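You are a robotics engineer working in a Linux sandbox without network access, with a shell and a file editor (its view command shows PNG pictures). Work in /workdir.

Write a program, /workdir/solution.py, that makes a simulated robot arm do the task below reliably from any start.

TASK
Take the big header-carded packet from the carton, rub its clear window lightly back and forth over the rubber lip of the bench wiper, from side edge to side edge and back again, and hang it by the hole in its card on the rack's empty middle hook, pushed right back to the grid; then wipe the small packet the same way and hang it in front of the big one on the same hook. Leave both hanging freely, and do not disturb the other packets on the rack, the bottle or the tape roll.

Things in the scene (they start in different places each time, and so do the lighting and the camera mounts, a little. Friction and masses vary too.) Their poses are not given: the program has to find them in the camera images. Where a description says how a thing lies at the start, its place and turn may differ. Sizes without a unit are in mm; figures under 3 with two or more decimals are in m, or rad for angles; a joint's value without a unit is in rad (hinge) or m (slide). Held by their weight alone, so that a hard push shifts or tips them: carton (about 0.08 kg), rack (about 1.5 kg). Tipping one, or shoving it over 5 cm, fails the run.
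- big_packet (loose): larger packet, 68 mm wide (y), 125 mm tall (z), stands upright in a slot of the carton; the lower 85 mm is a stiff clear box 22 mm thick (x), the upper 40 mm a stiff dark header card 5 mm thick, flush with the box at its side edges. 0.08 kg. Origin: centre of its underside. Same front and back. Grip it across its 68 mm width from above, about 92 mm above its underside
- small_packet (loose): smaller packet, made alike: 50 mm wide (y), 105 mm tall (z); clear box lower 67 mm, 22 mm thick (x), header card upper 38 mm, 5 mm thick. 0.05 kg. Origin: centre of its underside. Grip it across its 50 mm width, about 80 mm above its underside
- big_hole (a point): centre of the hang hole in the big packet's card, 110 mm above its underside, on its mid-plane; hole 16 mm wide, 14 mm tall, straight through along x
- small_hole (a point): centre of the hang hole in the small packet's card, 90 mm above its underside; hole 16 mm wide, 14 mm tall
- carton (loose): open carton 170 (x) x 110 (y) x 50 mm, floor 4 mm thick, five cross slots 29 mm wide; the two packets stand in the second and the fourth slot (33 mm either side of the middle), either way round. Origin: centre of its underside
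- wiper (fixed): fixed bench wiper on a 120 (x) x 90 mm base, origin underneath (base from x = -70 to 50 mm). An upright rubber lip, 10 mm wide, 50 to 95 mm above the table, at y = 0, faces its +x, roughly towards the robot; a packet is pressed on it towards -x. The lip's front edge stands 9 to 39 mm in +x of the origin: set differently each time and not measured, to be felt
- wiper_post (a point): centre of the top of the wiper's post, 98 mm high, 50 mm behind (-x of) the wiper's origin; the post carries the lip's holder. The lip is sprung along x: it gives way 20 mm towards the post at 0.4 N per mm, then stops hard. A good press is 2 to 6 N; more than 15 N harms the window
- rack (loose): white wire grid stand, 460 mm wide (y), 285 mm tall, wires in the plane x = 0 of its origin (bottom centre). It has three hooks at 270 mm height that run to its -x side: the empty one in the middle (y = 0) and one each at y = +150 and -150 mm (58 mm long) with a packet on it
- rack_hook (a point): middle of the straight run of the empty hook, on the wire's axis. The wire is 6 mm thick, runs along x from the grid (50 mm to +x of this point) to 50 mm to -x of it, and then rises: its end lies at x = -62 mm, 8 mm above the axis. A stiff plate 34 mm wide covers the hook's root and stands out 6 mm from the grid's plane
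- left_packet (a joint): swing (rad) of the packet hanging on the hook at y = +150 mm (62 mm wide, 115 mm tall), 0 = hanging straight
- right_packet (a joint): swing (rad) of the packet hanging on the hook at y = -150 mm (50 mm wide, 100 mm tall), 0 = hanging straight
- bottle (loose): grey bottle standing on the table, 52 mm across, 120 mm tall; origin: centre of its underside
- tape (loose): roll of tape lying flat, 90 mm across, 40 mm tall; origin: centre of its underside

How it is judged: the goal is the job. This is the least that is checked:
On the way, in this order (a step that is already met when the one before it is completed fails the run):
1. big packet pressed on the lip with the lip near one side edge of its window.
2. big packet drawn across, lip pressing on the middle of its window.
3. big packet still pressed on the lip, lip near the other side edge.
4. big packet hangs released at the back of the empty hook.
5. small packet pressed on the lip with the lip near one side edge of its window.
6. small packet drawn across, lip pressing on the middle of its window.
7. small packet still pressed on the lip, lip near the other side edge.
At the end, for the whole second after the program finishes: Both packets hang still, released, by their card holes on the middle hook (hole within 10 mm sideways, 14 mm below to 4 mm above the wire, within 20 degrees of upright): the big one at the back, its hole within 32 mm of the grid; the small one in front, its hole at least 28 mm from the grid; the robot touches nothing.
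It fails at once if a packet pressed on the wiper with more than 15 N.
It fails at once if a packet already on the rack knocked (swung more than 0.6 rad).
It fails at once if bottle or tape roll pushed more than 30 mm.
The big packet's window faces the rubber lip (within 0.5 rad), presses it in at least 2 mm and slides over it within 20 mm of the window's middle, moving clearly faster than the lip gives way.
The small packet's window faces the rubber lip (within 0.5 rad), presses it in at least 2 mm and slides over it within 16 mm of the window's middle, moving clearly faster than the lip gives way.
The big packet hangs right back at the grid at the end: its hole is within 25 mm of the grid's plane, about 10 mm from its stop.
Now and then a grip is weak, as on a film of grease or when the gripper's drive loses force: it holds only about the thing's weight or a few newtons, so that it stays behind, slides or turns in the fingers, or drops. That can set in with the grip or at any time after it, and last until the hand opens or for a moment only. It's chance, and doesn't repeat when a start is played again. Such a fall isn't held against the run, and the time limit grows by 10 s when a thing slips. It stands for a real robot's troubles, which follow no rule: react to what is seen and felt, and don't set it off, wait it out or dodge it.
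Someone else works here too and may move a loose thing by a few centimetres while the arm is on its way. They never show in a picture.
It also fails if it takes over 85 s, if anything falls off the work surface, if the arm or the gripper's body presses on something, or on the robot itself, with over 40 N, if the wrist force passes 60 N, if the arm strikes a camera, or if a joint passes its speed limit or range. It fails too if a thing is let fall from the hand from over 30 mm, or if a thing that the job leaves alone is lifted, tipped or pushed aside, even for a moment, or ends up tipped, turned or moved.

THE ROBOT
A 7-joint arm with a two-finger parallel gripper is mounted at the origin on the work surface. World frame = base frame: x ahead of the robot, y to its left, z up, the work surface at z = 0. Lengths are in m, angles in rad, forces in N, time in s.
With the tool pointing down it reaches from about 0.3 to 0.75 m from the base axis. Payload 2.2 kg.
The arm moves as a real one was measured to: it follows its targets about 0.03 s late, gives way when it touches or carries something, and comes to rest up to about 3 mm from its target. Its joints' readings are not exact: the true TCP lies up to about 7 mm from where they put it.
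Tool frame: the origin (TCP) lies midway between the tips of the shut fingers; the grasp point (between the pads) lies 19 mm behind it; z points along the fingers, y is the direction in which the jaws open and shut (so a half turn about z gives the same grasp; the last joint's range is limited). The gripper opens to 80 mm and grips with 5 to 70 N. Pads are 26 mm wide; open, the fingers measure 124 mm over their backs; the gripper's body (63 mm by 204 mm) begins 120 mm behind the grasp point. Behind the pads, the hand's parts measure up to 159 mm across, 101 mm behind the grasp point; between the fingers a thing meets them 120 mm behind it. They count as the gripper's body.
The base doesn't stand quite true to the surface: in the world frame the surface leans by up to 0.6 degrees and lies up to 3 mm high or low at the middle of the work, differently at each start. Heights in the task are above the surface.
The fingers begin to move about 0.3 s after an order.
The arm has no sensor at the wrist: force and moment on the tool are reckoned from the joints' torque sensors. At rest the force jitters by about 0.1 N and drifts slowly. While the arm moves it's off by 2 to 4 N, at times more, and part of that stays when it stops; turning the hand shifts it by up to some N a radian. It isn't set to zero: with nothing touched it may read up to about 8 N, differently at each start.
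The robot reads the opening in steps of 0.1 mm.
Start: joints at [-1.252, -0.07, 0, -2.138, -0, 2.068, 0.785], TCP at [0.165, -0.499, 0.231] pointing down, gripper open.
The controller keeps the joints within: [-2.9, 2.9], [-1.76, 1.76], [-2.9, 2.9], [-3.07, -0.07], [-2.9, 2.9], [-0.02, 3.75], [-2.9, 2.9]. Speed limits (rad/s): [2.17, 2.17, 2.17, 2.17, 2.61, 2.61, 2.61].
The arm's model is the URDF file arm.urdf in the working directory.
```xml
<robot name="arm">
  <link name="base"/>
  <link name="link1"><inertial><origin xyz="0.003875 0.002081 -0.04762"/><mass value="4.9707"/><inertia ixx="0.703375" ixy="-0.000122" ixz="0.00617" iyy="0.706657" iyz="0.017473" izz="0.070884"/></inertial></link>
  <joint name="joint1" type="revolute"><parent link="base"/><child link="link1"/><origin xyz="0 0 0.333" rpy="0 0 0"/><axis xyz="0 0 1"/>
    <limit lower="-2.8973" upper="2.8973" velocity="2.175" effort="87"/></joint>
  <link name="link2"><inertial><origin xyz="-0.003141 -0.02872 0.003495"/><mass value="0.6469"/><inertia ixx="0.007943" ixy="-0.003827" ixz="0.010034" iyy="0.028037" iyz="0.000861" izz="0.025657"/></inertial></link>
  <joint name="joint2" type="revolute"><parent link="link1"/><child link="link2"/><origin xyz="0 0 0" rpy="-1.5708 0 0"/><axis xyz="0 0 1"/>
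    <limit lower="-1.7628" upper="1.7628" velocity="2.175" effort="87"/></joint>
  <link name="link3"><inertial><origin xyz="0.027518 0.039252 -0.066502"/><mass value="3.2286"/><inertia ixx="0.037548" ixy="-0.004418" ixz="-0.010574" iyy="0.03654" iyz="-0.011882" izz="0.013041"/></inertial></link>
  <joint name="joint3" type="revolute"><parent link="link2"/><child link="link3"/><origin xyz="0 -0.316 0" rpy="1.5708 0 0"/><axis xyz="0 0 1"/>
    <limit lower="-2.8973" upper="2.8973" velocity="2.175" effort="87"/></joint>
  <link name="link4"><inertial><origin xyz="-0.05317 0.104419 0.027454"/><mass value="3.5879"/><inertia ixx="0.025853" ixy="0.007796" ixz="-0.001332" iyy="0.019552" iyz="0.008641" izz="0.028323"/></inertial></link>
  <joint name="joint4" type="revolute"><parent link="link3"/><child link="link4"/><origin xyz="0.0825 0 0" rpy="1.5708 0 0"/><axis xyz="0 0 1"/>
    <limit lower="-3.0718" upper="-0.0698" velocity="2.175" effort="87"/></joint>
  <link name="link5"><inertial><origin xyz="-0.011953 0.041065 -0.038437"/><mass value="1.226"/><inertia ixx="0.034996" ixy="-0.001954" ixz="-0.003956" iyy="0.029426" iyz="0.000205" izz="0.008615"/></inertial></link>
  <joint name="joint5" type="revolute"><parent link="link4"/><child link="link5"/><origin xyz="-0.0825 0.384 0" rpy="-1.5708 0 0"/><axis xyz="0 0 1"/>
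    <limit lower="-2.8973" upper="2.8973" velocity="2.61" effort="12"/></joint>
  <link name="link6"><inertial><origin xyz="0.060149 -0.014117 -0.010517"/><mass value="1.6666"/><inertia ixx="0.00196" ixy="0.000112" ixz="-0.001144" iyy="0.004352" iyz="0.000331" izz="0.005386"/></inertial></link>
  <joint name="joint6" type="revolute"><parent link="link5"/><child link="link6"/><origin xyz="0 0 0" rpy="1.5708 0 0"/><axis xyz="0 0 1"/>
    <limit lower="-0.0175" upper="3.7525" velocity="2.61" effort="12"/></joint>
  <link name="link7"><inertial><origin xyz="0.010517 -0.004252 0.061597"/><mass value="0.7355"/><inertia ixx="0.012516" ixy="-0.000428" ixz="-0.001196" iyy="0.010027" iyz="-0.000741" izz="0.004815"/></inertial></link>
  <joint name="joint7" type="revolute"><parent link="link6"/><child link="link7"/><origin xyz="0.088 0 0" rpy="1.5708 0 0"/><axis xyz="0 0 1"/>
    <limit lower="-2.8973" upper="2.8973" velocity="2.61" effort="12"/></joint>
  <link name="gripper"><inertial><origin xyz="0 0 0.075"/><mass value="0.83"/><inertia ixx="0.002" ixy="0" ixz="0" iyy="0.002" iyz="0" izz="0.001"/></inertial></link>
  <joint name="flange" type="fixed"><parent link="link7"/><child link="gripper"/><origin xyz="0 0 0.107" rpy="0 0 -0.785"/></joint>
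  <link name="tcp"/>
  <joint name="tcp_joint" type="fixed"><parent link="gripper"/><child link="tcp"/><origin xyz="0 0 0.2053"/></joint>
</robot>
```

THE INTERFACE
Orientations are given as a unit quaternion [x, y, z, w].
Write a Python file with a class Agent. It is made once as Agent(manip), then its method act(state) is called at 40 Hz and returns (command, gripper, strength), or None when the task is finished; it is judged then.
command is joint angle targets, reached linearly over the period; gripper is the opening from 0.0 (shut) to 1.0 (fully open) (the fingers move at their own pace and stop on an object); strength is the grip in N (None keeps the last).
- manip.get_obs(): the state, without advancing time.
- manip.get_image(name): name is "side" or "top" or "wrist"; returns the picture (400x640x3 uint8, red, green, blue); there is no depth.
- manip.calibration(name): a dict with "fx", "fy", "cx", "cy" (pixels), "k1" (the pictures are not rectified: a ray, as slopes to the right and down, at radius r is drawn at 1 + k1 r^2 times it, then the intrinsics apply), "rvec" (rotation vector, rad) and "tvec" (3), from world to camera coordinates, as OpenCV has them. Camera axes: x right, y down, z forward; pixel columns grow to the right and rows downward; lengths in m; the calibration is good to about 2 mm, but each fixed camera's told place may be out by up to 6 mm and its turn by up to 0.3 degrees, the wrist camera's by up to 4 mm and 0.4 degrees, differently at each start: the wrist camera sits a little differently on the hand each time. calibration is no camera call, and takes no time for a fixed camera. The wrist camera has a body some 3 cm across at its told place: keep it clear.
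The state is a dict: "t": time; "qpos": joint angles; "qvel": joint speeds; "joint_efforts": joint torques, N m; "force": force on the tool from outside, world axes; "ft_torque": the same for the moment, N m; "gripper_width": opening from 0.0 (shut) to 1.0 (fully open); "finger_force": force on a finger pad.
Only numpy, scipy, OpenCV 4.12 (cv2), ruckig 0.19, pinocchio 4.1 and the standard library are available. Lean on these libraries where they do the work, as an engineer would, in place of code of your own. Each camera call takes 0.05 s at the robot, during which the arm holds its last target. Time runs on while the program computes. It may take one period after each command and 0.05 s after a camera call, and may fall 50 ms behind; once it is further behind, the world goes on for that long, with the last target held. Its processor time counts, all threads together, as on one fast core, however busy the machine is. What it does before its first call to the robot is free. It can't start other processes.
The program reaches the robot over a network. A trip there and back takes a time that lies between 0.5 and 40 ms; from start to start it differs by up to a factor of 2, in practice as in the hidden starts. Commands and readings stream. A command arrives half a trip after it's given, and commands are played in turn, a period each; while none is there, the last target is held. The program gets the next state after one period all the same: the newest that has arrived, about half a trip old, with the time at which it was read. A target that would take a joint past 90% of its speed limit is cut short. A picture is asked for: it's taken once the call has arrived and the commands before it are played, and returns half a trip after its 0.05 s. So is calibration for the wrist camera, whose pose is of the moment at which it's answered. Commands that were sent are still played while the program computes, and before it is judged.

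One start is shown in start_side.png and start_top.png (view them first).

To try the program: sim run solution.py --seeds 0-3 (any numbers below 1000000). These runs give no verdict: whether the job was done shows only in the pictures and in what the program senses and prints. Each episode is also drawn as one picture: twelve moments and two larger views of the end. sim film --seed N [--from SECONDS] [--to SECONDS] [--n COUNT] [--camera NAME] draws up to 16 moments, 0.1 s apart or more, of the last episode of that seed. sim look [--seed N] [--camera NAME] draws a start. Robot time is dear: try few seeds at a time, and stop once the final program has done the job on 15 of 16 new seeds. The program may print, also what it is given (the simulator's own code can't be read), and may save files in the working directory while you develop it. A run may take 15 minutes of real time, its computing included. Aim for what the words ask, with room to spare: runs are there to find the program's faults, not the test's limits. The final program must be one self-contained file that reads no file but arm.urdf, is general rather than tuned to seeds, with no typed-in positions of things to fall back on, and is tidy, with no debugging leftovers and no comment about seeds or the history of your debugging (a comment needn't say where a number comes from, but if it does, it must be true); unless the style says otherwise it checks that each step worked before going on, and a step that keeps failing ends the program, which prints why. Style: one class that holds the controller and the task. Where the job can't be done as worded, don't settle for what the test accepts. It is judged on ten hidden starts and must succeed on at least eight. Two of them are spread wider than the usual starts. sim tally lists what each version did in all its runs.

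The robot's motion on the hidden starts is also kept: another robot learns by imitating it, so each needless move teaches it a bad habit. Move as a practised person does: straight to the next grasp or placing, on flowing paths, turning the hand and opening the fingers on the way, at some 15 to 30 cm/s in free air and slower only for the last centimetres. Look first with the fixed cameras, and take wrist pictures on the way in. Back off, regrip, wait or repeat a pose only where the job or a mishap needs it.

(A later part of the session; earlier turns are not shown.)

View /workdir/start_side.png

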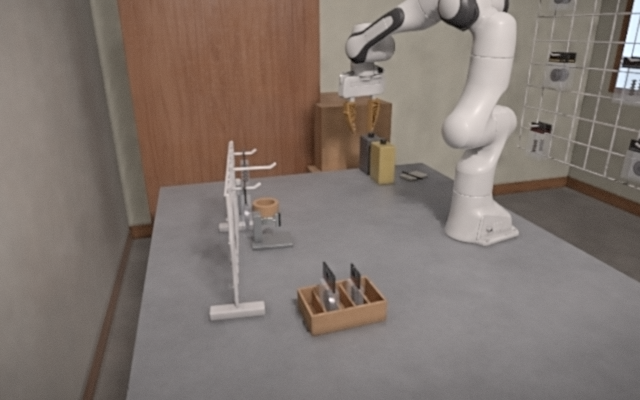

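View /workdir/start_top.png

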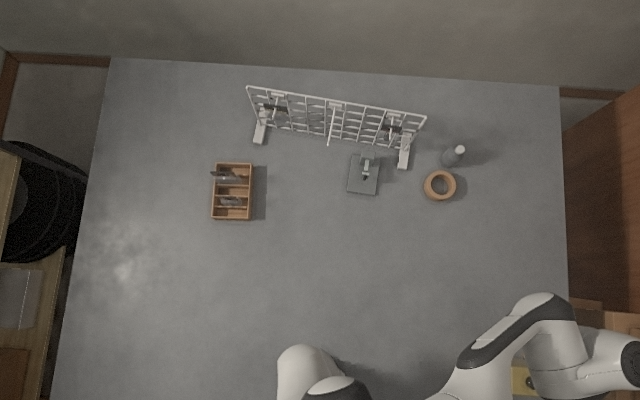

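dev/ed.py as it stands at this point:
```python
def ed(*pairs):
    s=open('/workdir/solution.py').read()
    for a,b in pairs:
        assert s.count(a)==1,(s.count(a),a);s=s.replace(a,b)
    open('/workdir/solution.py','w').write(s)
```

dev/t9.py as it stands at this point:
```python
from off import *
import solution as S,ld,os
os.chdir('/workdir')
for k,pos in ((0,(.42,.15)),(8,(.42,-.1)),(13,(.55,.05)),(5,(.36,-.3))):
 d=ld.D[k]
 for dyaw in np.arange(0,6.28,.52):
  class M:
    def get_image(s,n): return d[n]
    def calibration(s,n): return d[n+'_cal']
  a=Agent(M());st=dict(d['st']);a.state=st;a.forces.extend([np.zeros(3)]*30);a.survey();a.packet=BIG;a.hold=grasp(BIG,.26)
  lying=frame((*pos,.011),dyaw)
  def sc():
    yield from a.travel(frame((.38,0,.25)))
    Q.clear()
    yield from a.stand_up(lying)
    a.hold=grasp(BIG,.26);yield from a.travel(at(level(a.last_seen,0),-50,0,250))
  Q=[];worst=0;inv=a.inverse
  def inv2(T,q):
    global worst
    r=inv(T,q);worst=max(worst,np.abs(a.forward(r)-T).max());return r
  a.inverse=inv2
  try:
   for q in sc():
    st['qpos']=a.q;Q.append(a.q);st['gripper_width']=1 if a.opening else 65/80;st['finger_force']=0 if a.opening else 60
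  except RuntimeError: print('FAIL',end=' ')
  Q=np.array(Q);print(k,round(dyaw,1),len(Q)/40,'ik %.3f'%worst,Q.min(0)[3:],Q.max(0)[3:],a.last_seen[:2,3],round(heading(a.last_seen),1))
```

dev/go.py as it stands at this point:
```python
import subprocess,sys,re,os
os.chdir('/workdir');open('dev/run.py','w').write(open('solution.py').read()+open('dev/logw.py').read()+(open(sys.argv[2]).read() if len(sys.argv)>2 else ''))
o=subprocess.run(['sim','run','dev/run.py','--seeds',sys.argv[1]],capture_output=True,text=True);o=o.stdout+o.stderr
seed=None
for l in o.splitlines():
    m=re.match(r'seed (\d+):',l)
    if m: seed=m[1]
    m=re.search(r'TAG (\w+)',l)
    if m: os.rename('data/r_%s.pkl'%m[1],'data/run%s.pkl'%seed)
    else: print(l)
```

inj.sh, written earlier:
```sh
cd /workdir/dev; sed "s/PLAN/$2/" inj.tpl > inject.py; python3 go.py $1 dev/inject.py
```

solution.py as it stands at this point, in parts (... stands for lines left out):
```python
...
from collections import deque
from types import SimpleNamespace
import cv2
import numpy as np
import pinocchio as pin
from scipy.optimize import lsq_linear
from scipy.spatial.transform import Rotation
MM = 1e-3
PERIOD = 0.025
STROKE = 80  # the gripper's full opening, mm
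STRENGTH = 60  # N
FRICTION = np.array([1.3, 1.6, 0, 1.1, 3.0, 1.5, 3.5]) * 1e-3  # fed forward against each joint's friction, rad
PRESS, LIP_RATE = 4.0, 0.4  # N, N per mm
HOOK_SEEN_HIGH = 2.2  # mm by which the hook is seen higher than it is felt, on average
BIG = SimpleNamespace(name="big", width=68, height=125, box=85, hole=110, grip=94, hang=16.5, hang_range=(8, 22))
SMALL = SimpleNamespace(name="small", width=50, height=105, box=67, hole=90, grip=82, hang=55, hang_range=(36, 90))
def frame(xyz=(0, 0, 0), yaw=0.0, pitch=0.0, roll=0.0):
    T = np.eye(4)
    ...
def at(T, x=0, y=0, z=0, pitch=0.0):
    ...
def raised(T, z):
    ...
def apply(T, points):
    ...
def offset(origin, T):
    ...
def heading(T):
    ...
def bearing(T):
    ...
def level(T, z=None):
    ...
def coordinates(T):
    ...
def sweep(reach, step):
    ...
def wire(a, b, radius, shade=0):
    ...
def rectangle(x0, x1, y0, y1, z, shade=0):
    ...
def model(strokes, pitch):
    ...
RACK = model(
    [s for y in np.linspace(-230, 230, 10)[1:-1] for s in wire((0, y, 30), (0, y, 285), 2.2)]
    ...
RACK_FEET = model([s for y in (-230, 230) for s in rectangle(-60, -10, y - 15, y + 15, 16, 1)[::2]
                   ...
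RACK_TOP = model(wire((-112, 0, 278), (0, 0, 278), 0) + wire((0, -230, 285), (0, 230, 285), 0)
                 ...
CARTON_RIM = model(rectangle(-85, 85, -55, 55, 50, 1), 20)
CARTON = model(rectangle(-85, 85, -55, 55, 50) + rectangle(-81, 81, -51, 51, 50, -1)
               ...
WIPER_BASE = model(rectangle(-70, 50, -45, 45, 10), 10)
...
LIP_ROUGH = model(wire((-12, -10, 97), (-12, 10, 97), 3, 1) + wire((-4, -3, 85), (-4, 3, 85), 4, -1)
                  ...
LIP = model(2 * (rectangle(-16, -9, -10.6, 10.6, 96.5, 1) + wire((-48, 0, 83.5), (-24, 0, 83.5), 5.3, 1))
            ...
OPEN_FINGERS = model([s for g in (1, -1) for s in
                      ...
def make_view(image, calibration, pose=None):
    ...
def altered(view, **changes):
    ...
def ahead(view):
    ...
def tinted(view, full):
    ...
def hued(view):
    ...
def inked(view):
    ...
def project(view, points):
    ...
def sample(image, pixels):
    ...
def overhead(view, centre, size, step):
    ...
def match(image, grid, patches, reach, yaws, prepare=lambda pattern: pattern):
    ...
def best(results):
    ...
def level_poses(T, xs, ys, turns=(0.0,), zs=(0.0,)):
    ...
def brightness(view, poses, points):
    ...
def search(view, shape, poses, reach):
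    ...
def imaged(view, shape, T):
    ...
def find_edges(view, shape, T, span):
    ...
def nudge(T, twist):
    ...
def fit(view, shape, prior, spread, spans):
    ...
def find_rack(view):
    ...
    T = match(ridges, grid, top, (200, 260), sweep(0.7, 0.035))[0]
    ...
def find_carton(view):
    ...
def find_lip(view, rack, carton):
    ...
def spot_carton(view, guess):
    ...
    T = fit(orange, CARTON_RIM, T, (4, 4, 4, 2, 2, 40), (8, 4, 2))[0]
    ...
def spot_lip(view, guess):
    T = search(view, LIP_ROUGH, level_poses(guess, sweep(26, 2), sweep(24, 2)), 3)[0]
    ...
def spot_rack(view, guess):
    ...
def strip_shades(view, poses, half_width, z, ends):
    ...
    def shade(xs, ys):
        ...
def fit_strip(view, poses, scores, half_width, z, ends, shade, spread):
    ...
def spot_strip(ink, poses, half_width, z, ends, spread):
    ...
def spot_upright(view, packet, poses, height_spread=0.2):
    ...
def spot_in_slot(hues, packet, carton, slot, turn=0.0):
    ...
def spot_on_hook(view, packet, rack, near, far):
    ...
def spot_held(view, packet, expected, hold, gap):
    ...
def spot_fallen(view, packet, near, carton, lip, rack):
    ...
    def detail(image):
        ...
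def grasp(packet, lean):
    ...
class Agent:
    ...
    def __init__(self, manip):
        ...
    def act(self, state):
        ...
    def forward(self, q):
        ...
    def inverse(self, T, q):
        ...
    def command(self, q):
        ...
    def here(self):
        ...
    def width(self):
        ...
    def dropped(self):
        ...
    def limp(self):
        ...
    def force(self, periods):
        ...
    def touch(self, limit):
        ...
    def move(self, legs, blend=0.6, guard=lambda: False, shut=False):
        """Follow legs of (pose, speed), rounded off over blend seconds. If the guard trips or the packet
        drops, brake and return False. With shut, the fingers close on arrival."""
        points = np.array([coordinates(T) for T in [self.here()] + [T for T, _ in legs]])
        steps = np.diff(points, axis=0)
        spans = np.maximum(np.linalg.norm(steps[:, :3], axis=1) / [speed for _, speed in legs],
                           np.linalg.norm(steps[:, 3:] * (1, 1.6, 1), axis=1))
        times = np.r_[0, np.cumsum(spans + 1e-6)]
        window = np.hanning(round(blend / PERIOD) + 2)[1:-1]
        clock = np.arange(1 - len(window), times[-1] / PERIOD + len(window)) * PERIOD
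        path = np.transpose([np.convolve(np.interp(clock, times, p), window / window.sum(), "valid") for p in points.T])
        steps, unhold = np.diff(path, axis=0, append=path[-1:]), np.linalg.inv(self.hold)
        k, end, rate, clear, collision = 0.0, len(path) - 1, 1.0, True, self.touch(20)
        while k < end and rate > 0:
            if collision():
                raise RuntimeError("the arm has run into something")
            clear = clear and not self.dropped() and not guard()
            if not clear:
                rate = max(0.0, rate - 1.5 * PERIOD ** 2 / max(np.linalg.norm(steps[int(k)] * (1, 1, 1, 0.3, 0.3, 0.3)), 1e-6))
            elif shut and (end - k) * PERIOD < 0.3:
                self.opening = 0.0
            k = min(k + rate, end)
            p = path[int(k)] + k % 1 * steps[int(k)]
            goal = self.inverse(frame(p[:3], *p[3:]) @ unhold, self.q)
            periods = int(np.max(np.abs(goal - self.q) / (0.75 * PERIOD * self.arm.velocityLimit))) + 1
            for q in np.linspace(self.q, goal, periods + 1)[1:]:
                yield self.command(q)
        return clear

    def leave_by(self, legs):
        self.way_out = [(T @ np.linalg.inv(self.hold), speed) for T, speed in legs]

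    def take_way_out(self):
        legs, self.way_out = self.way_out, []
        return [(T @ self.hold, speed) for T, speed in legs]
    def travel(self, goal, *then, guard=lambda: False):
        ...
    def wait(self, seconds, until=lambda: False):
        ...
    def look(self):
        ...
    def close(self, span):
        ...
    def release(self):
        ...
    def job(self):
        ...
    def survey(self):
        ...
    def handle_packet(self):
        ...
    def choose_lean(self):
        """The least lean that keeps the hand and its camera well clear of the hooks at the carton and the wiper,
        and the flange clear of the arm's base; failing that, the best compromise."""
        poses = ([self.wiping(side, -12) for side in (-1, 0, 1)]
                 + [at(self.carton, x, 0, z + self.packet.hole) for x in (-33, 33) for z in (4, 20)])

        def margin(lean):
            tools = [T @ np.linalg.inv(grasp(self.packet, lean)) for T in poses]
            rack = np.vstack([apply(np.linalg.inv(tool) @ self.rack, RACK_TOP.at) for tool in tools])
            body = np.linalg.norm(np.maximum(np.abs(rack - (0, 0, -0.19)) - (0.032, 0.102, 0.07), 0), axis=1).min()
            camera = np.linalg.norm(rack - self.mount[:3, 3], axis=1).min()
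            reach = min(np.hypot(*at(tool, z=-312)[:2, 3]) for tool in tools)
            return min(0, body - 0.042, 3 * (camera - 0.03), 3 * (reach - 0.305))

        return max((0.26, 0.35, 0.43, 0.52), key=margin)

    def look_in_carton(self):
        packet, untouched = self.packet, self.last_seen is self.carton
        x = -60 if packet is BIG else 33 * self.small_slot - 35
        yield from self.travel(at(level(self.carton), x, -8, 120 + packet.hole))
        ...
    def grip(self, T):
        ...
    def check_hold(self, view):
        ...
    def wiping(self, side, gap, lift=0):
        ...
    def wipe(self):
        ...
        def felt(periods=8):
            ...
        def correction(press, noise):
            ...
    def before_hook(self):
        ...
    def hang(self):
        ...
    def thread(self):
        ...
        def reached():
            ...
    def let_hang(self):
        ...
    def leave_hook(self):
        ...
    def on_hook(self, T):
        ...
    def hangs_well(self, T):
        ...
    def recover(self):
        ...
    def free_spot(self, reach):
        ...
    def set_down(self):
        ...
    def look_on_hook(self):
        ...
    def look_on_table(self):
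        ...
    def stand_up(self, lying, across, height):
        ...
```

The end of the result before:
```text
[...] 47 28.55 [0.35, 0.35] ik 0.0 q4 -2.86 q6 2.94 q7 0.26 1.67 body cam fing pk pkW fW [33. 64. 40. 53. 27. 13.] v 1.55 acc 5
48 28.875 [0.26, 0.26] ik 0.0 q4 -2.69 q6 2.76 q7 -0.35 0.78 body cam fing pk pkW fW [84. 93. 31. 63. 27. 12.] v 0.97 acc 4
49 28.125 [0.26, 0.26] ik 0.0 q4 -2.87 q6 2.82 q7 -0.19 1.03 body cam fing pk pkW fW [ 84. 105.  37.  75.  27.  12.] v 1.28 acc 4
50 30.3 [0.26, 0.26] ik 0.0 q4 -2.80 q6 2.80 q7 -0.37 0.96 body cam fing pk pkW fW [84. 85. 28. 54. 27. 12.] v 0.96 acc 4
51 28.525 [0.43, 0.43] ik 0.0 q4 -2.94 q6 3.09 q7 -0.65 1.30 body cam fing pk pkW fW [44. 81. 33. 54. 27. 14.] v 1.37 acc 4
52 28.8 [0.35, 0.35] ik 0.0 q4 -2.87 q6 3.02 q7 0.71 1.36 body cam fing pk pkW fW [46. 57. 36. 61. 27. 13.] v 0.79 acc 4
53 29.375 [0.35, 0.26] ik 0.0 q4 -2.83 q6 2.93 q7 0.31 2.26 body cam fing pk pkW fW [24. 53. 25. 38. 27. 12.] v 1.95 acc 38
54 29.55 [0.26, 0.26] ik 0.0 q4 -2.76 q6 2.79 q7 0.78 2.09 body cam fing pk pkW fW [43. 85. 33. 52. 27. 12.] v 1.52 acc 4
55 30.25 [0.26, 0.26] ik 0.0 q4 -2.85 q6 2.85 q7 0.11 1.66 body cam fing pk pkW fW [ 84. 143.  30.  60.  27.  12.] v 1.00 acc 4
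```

```bash
cd /workdir/dev; sed -i "s/'acc %.0f'%/'j%d t%.1f'%(np.abs(np.diff(Q,axis=0)).max(0).argmax()+1,np.abs(np.diff(Q,axis=0)).max(1).argmax()\/40),'acc %.0f'%/" t16.py; python3 t16.py | grep -v ^Both | sed 's/body.*\] v/v/' | awk '$(NF-4)>1.5 || $NF>10'
```

```text
5 29.25 [0.35, 0.35] ik 0.0 q4 -2.80 q6 2.93 q7 -0.68 1.27 v 1.96 j7 t19.6 acc 38
12 31.925 [0.43, 0.43] ik 0.0 q4 -2.85 q6 3.00 q7 0.76 2.01 v 1.93 j7 t13.2 acc 6
17 28.475 [0.35, 0.35] ik 0.0 q4 -2.74 q6 2.89 q7 -0.62 1.38 v 1.84 j7 t19.1 acc 5
20 28.325 [0.26, 0.26] ik 0.0 q4 -2.98 q6 2.83 q7 -0.19 1.22 v 1.74 j7 t18.9 acc 5
21 29.4 [0.35, 0.35] ik 0.0 q4 -2.66 q6 2.91 q7 -0.86 0.95 v 1.60 j7 t20.2 acc 5
24 29.075 [0.43, 0.43] ik 0.5 q4 -3.03 q6 3.10 q7 0.74 2.34 v 1.37 j7 t19.8 acc 20
27 31.4 [0.52, 0.52] ik 0.5 q4 -3.03 q6 3.26 q7 -1.01 0.78 v 1.95 j5 t23.1 acc 43
30 29.625 [0.26, 0.26] ik 0.0 q4 -2.82 q6 2.78 q7 -0.15 1.38 v 1.58 j7 t10.9 acc 5
35 30.975 [0.26, 0.26] ik 0.0 q4 -2.75 q6 2.78 q7 0.55 2.26 v 1.54 j7 t21.7 acc 5
43 32.275 [0.52, 0.52] ik 0.0 q4 -2.90 q6 3.17 q7 0.38 2.23 v 1.93 j5 t27.4 acc 37
45 31.5 [0.43, 0.43] ik 0.4 q4 -3.03 q6 3.03 q7 -0.24 2.35 v 1.66 j7 t6.7 acc 15
46 31.1 [0.52, 0.52] ik 0.0 q4 -2.99 q6 3.09 q7 -0.30 2.69 v 1.75 j5 t20.6 acc 8
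47 28.55 [0.35, 0.35] ik 0.0 q4 -2.86 q6 2.94 q7 0.26 1.67 v 1.55 j7 t5.7 acc 5
53 29.375 [0.35, 0.26] ik 0.0 q4 -2.83 q6 2.93 q7 0.31 2.26 v 1.95 j7 t19.9 acc 38
54 29.55 [0.26, 0.26] ik 0.0 q4 -2.76 q6 2.79 q7 0.78 2.09 v 1.52 j7 t16.8 acc 4
```

```bash
cd /workdir/dev; cat > e12.py <<'E'
from ed import ed
s=open('/workdir/solution.py').read()
ed((s[s.index('        k, end, rate, clear, collision'):s.index('    def leave_by(self')],'''        k, end, pace, clear, collision = 0.0, len(path) - 1, 1.0, True, self.touch(20)
        while k < end and pace > 0:
            if collision():
                raise RuntimeError("the arm has run into something")
            clear = clear and not self.dropped() and not guard()
            if clear and shut and (end - k) * PERIOD < 0.3:
                self.opening = 0.0
            k = min(k + pace, end)
            p = path[int(k)] + k % 1 * steps[int(k)]
            q = self.inverse(frame(p[:3], *p[3:]) @ unhold, self.q)
            if clear:  # ease off wherever a joint passes half its speed limit
                load = np.max(np.abs(q - self.q) / (PERIOD * self.arm.velocityLimit))
                pace = min(1.0, pace * np.clip(0.5 / (load + 1e-9), 0.8, 1.06))
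            else:  # brake at 1.5 m/s^2
                pace -= 1.5 * PERIOD ** 2 / (np.linalg.norm(steps[int(k)] * np.repeat([1, 0.3], 3)) + 1e-6)
            yield self.command(q)
        return clear

'''))
E
python3 e12.py; python3 t16.py | grep -v ^Both | sed 's/body.*\] v/v/' | awk '$(NF-4)>1.45 || $NF>7'; echo; python3 t16.py 40 | grep -v ^Both | awk '$(NF-4)>1.5 || $NF>20 || $6>1 || /Stop/';echo; python3 t16.py -40 | grep -v ^Both | awk '$(NF-4)>1.5 || $NF>20 || $6>1 || /Stop/'
```

```text
24 29.1 [0.43, 0.43] ik 0.5 q4 -3.03 q6 3.10 q7 0.74 2.34 v 1.34 j7 t19.7 acc 20
27 31.975 [0.52, 0.52] ik 0.5 q4 -3.03 q6 3.26 q7 -1.01 0.78 v 1.97 j5 t9.7 acc 33
43 32.375 [0.52, 0.52] ik 0.0 q4 -2.90 q6 3.17 q7 0.38 2.23 v 1.54 j5 t27.5 acc 11
45 31.775 [0.43, 0.43] ik 0.4 q4 -3.03 q6 3.03 q7 -0.24 2.35 v 1.34 j7 t6.2 acc 15
46 31.55 [0.52, 0.52] ik 0.0 q4 -2.99 q6 3.09 q7 -0.30 2.69 v 1.42 j5 t20.7 acc 8

0 29.025 [0.26, 0.26] ik 0.4 q4 -3.03 q6 2.88 q7 -0.03 1.35 body cam fing pk pkW fW [73. 65. 33. 62. 28. 12.] v 1.19 j7 t19.5 acc 23
43 32.525 [0.52, 0.52] ik 0.0 q4 -2.95 q6 3.20 q7 0.38 2.34 body cam fing pk pkW fW [48. 37. 34. 53. 27. 15.] v 1.60 j5 t27.6 acc 13
46 31.75 [0.52, 0.52] ik 0.0 q4 -3.03 q6 3.11 q7 -0.42 2.73 body cam fing pk pkW fW [36. 34. 35. 48. 27. 15.] v 1.51 j5 t27.1 acc 10

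24 31.0 [0.52, 0.52] ik 0.3 q4 -3.03 q6 3.26 q7 0.74 2.63 body cam fing pk pkW fW [52. 42. 52. 40. 28. 15.] v 2.09 j5 t10.3 acc 21
27 30.95 [0.52, 0.52] ik 0.0 q4 -2.98 q6 3.24 q7 -0.94 0.78 body cam fing pk pkW fW [50. 88. 34. 51. 27. 15.] v 1.73 j5 t26.0 acc 18
```

```bash
cd /workdir/dev; python3 -c "
from ed import ed
ed(('(0.26, 0.35, 0.43, 0.52)','(0.26, 0.34, 0.41, 0.47)'))"; for f in 0 40 -40; do python3 t16.py $f | grep -v ^Both | awk '$(NF-4)>1.45 || $NF>20 || $6>1 || /Stop/';echo; done; python3 t9.py 2>&1 | tail -3; bash inj.sh 27 "[('wipe','big',0.9,'slide'),('hang','small',0.5,'slide')]"; python3 go.py 28-31
```

```text
45 31.825 [0.47, 0.41] ik 0.5 q4 -3.03 q6 3.07 q7 -0.41 2.49 body cam fing pk pkW fW [43. 78. 31. 51. 27. 14.] v 1.52 j5 t12.0 acc 32

0 29.025 [0.26, 0.26] ik 0.4 q4 -3.03 q6 2.88 q7 -0.03 1.35 body cam fing pk pkW fW [73. 65. 33. 62. 28. 12.] v 1.19 j7 t19.5 acc 23
27 30.05 [0.41, 0.41] ik 0.5 q4 -3.03 q6 3.06 q7 -0.84 0.82 body cam fing pk pkW fW [34. 68. 32. 51. 27. 14.] v 1.24 j7 t1.4 acc 23


    yield from a.stand_up(lying)
               ~~~~~~~~~~^^^^^^^
TypeError: Agent.stand_up() missing 2 required positional arguments: 'across' and 'height'
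seed 27: ran (60.57 s, 1.77 s of it while the program computed)
  peaks (forces smoothed over 0.04 s; joint_speed as a share of its limit): {'wrist_N': 5.85, 'joint_speed': 0.56}; upsets: ['rack was moved 32 mm at 32.8 s']
  printed:
    inject ('wipe', 'big', 0.9, 'slide') 6.9
    7.2 s: setting the big packet down to grip it afresh.
    8.1 s: the big packet slipped out of the fingers.
    inject ('hang', 'small', 0.5, 'slide') 53.1
    53.3 s: setting the small packet down to grip it afresh.
    54.3 s: the small packet slipped out of the fingers.
    Stopped: the small packet is nowhere to be seen.
    
    big lean 0.26 | 4.5 carton [3.8 4.8 7.4] 0.75 | 4.5 in_slot [336. 404. 101.] 0.29 | 4.5 in_slot [402. 414. 101.] 0.55 | 4.5 in_slot [336. 413. 121.] 0.57 | 4.5 in_slot [336. 413. 121.] 0.57 | wipe False 0.0 N depth -153.4 | 
    big lean 0.26 | 10.5 carton [ 0.2 -0.6 -0.1] 0.76 | 11.6 upright [329. 248. 117.] -0.24 | 11.6 fallen [329. 205. 41.] 9.06 | 
    big lean 0.26 | 27.9 upright [307. 252. 117.] 0.92 | 27.9 fallen [307. 252. 117.] 17.94 | 32.4 lip [ 1.6 -7.6 -1.1] 0.88 | 32.4 held [-0.8 0.4 -0.9] 1.10 | wipe True 2.5 N depth 11.0 | 37.8 rack [-26.1 15.5 -0.5] 0.77 | 37.8 held [-1.  0.3 -2.1] 1.31 | 38.7 rack [ 0.8 0.5 -0.1] 0.83 | 38.7 held [-1.3 0.1 -4.2] 1.29 | thread True [-1.8 -0.3 -1. ] | 41.3 held [-0.8 0.3 -1.5] 1.44 | 41.9 on_hook [-15.7 -0.3 263.8] 0.80 | 
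    small lean 0.26 | 45.0 carton [ 0.6 -0. -0.5] 0.87 | 45.0 in_slot [403. 415. 101.] 0.75 | 49.4 lip [ 0.1 -0. -1.1] 0.87 | 49.4 held [-1.  0.5 1.9] 1.36 | wipe True 3.8 N depth 11.0 | 
    small lean 0.26 | 56.6 upright [484. 194. 97.] -0.14 | 56.6 fallen [472. 98. 32.] 4.43 | 58.8 upright [443. 83. 97.] -0.16 | 58.8 fallen [474. 94. 32.] 4.13
    weak [6.9, 53.1]
seed 27 drawn, picture: /workdir/pics/film_92_27.png
1 run
seed 28: ran (34.72 s, 0.25 s of it while the program computed)
  peaks (forces smoothed over 0.04 s; joint_speed as a share of its limit): {'wrist_N': 6.1, 'joint_speed': 0.55}
  printed:
    Both packets are wiped and hung.
    
    big lean 0.34 | 2.5 carton [ -0.2 -12.  6.3] 0.80 | 2.5 in_slot [ 389. -407. 100.] 0.93 | 2.5 in_slot [ 456. -404. 120.] 0.71 | 2.5 in_slot [ 462. -391. 100.] 0.49 | 2.5 in_slot [ 456. -404. 120.] 0.71 | 7.5 lip [-5.5 7.5 -0.4] 0.93 | 7.5 held [-0.3 0.2 -0.3] 1.27 | wipe True 4.4 N depth 11.0 | 12.8 rack [ 8.4 -6.1 2.8] 0.81 | 12.8 held [-0.3 0.3 0. ] 1.27 | thread True [ 1.7 -0.2 -0.5] | 15.5 held [-0.3 0.2 0.4] 1.32 | 16.1 on_hook [-1.690e+01 2.000e-01 2.638e+02] 0.76 | 
    small lean 0.41 | 19.6 carton [-0.8 -0.2 -0.4] 0.76 | 19.6 in_slot [ 388. -407. 100.] 1.13 | 24.7 lip [ 0.3 0.1 -0. ] 0.92 | 24.7 held [-0.2 0.1 -1.4] 1.00 | wipe True 3.9 N depth 11.0 | 29.5 rack [ 0.  0. -0.6] 0.74 | 29.5 held [-0.2 -0. -1.3] 0.97 | thread True [ 1.8 -0.3 -1.1] | 31.8 held [-0.2 0.1 -2.8] 1.06 | 32.4 on_hook [-55.  0.4 263.8] 0.81
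    weak []
seed 29: ran (57.41 s, 1.31 s of it while the program computed)
  peaks (forces smoothed over 0.04 s; joint_speed as a share of its limit): {'wrist_N': 17.14, 'joint_speed': 0.49}
  printed:
    14.7 s: setting the big packet down to grip it afresh.
    23.5 s: setting the big packet down to grip it afresh.
    39.8 s: setting the small packet down to grip it afresh.
    Both packets are wiped and hung.
    
    big lean 0.26 | 4.2 carton [7.3 3.2 0.9] 0.81 | 4.2 in_slot [338. 355. 95.] 0.64 | 4.2 in_slot [410. 333. 115.] 0.19 | 4.2 in_slot [404. 354. 95.] 0.50 | 4.2 in_slot [341. 340. 115.] 0.80 | 4.2 in_slot [341. 340. 115.] 0.80 | 8.7 lip [-1. -0.9 -0.2] 0.75 | 8.7 held [-0.3 0.3 -1.6] 1.67 | wipe True 2.2 N depth 17.0 | 14.7 rack [ 6. -2.6 2. ] 0.70 | 14.7 held [ 1.4 -0.6 -17.1] 0.11 | 16.3 held [ 3.3 -0.1 -8.4] 0.16 | 
    big lean 0.26 | 19.7 upright [362. 113. 112.] 1.36 | 19.7 fallen [362. 113. 112.] 15.88 | 23.5 rack [ 5.9 -2.4 2.1] 0.76 | 23.5 held [6.5 0.2 0.3] 1.27 | 25.1 held [6.6 0.4 1.6] 1.06 | 
    big lean 0.26 | 28.2 upright [396. 122. 112.] 1.29 | 28.2 fallen [396. 122. 112.] 16.65 | 32.0 rack [ 6. -2.6 2. ] 0.78 | 32.0 held [-2.1 0.2 -0.3] 1.72 | thread True [ 1.1 -0.6 -0.8] | 34.8 held [-2.1 0.2 -0. ] 1.77 | 35.4 on_hook [-16.4  0.6 263.8] 1.29 | 
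    small lean 0.26 | 37.8 carton [ 0.2 -1.2 -0.9] 0.78 | 37.8 in_slot [405. 349. 94.] 0.75 | wipe False 0.0 N depth 32.2 | 
    small lean 0.26 | 42.1 carton [0.5 0.2 0.3] 0.81 | 42.1 in_slot [403. 349. 94.] 0.44 | 47.0 lip [0.1 0. 0.3] 0.70 | 47.0 held [-1.  0.3 -1. ] 1.52 | wipe True 3.1 N depth 11.0 | 52.2 rack [ 0.2 -0.1 -0.1] 0.71 | 52.2 held [-1.1 0.4 -1.8] 1.47 | thread True [-2.1 0.  0.8] | 54.4 held [-1.2 0.4 -1.9] 1.36 | 55.1 on_hook [-54.7 -0. 263.8] 0.97
    weak [5.9, 39.6]
seed 30: ran (33.31 s, 0.17 s of it while the program computed)
  peaks (forces smoothed over 0.04 s; joint_speed as a share of its limit): {'wrist_N': 5.89, 'joint_speed': 0.55}
  printed:
    Both packets are wiped and hung.
    
    big lean 0.26 | 3.9 carton [8.8 7.7 0.6] 0.85 | 3.9 in_slot [403. 234. 95.] 0.52 | 3.9 in_slot [464. 230. 95.] 0.66 | 3.9 in_slot [399. 244. 115.] 0.87 | 3.9 in_slot [399. 244. 115.] 0.87 | 7.8 lip [-6.7 -1.7 -1. ] 0.91 | 7.8 held [-0.7 -0.3 -2. ] 0.89 | wipe True 4.3 N depth 11.0 | 13.2 rack [10. -4.1 1.8] 0.59 | 13.2 held [-0.9 0.1 -3. ] 0.96 | thread True [0.2 0.6 1.2] | 16.0 held [-1.1 -0. -2.8] 0.94 | 16.6 on_hook [-16.9 -0.4 263.8] 0.71 | 
    small lean 0.26 | 19.2 carton [ 0.7 -0.7 -1.7] 0.90 | 19.2 in_slot [464. 228. 93.] 0.85 | 23.2 lip [0.1 0. 0.5] 0.95 | 23.2 held [-1.1 0.1 -1.2] 1.03 | wipe True 4.7 N depth 11.0 | 28.2 rack [ 0.7 0. -0.2] 0.55 | 28.2 held [-1.  0. -0.8] 0.94 | thread True [ 1.6 0.1 -0.7] | 30.4 held [-1. -0. -0.5] 1.03 | 31.0 on_hook [-5.510e+01 -2.000e-01 2.638e+02] 0.91
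    weak []
seed 31: ran (35.03 s, 0.25 s of it while the program computed)
  peaks (forces smoothed over 0.04 s; joint_speed as a share of its limit): {'wrist_N': 6.32, 'joint_speed': 0.55}; upsets: ['rack was moved 18 mm at 9.0 s']
  printed:
    Both packets are wiped and hung.
    
    big lean 0.47 | 4.0 carton [-3.9 -0.1 3.9] 0.75 | 4.0 in_slot [334. 265. 98.] 0.96 | 4.0 in_slot [398. 259. 118.] 0.77 | 4.0 in_slot [332. 276. 118.] 0.60 | 4.0 in_slot [398. 259. 118.] 0.77 | 8.5 lip [5.7 5.4 0.3] 0.70 | 8.5 held [0.5 0.5 0.1] 1.85 | wipe True 4.6 N depth 11.0 | 13.8 rack [-4.1 13.2 1.1] 0.75 | 13.8 held [0.4 0.5 0.4] 2.11 | thread True [ 1.6 1.4 -0.3] | 16.5 held [0.4 0.5 0.7] 1.78 | 17.1 on_hook [-16.8  0.5 263.8] 2.10 | 
    small lean 0.47 | 20.2 carton [ 0. -0.2 -0.1] 0.76 | 20.2 in_slot [334. 266. 98.] 0.89 | 24.9 lip [ 0.2 -0. -0.2] 0.74 | 24.9 held [ 0.  0.3 -0.6] 1.81 | wipe True 4.4 N depth 11.0 | 29.8 rack [0.3 0.3 0.4] 0.73 | 29.8 held [-0.1 0.3 -0.1] 1.58 | thread True [ 1.2 -0. -0.6] | 32.1 held [-0.  0.2 0.1] 1.50 | 32.7 on_hook [-5.490e+01 2.000e-01 2.638e+02] 1.61
    weak []
seed 28 drawn, picture: /workdir/pics/film_96_28.png
seed 29 drawn, picture: /workdir/pics/film_96_29.png
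seed 30 drawn, picture: /workdir/pics/film_96_30.png
seed 31 drawn, picture: /workdir/pics/film_96_31.png
4 run
```

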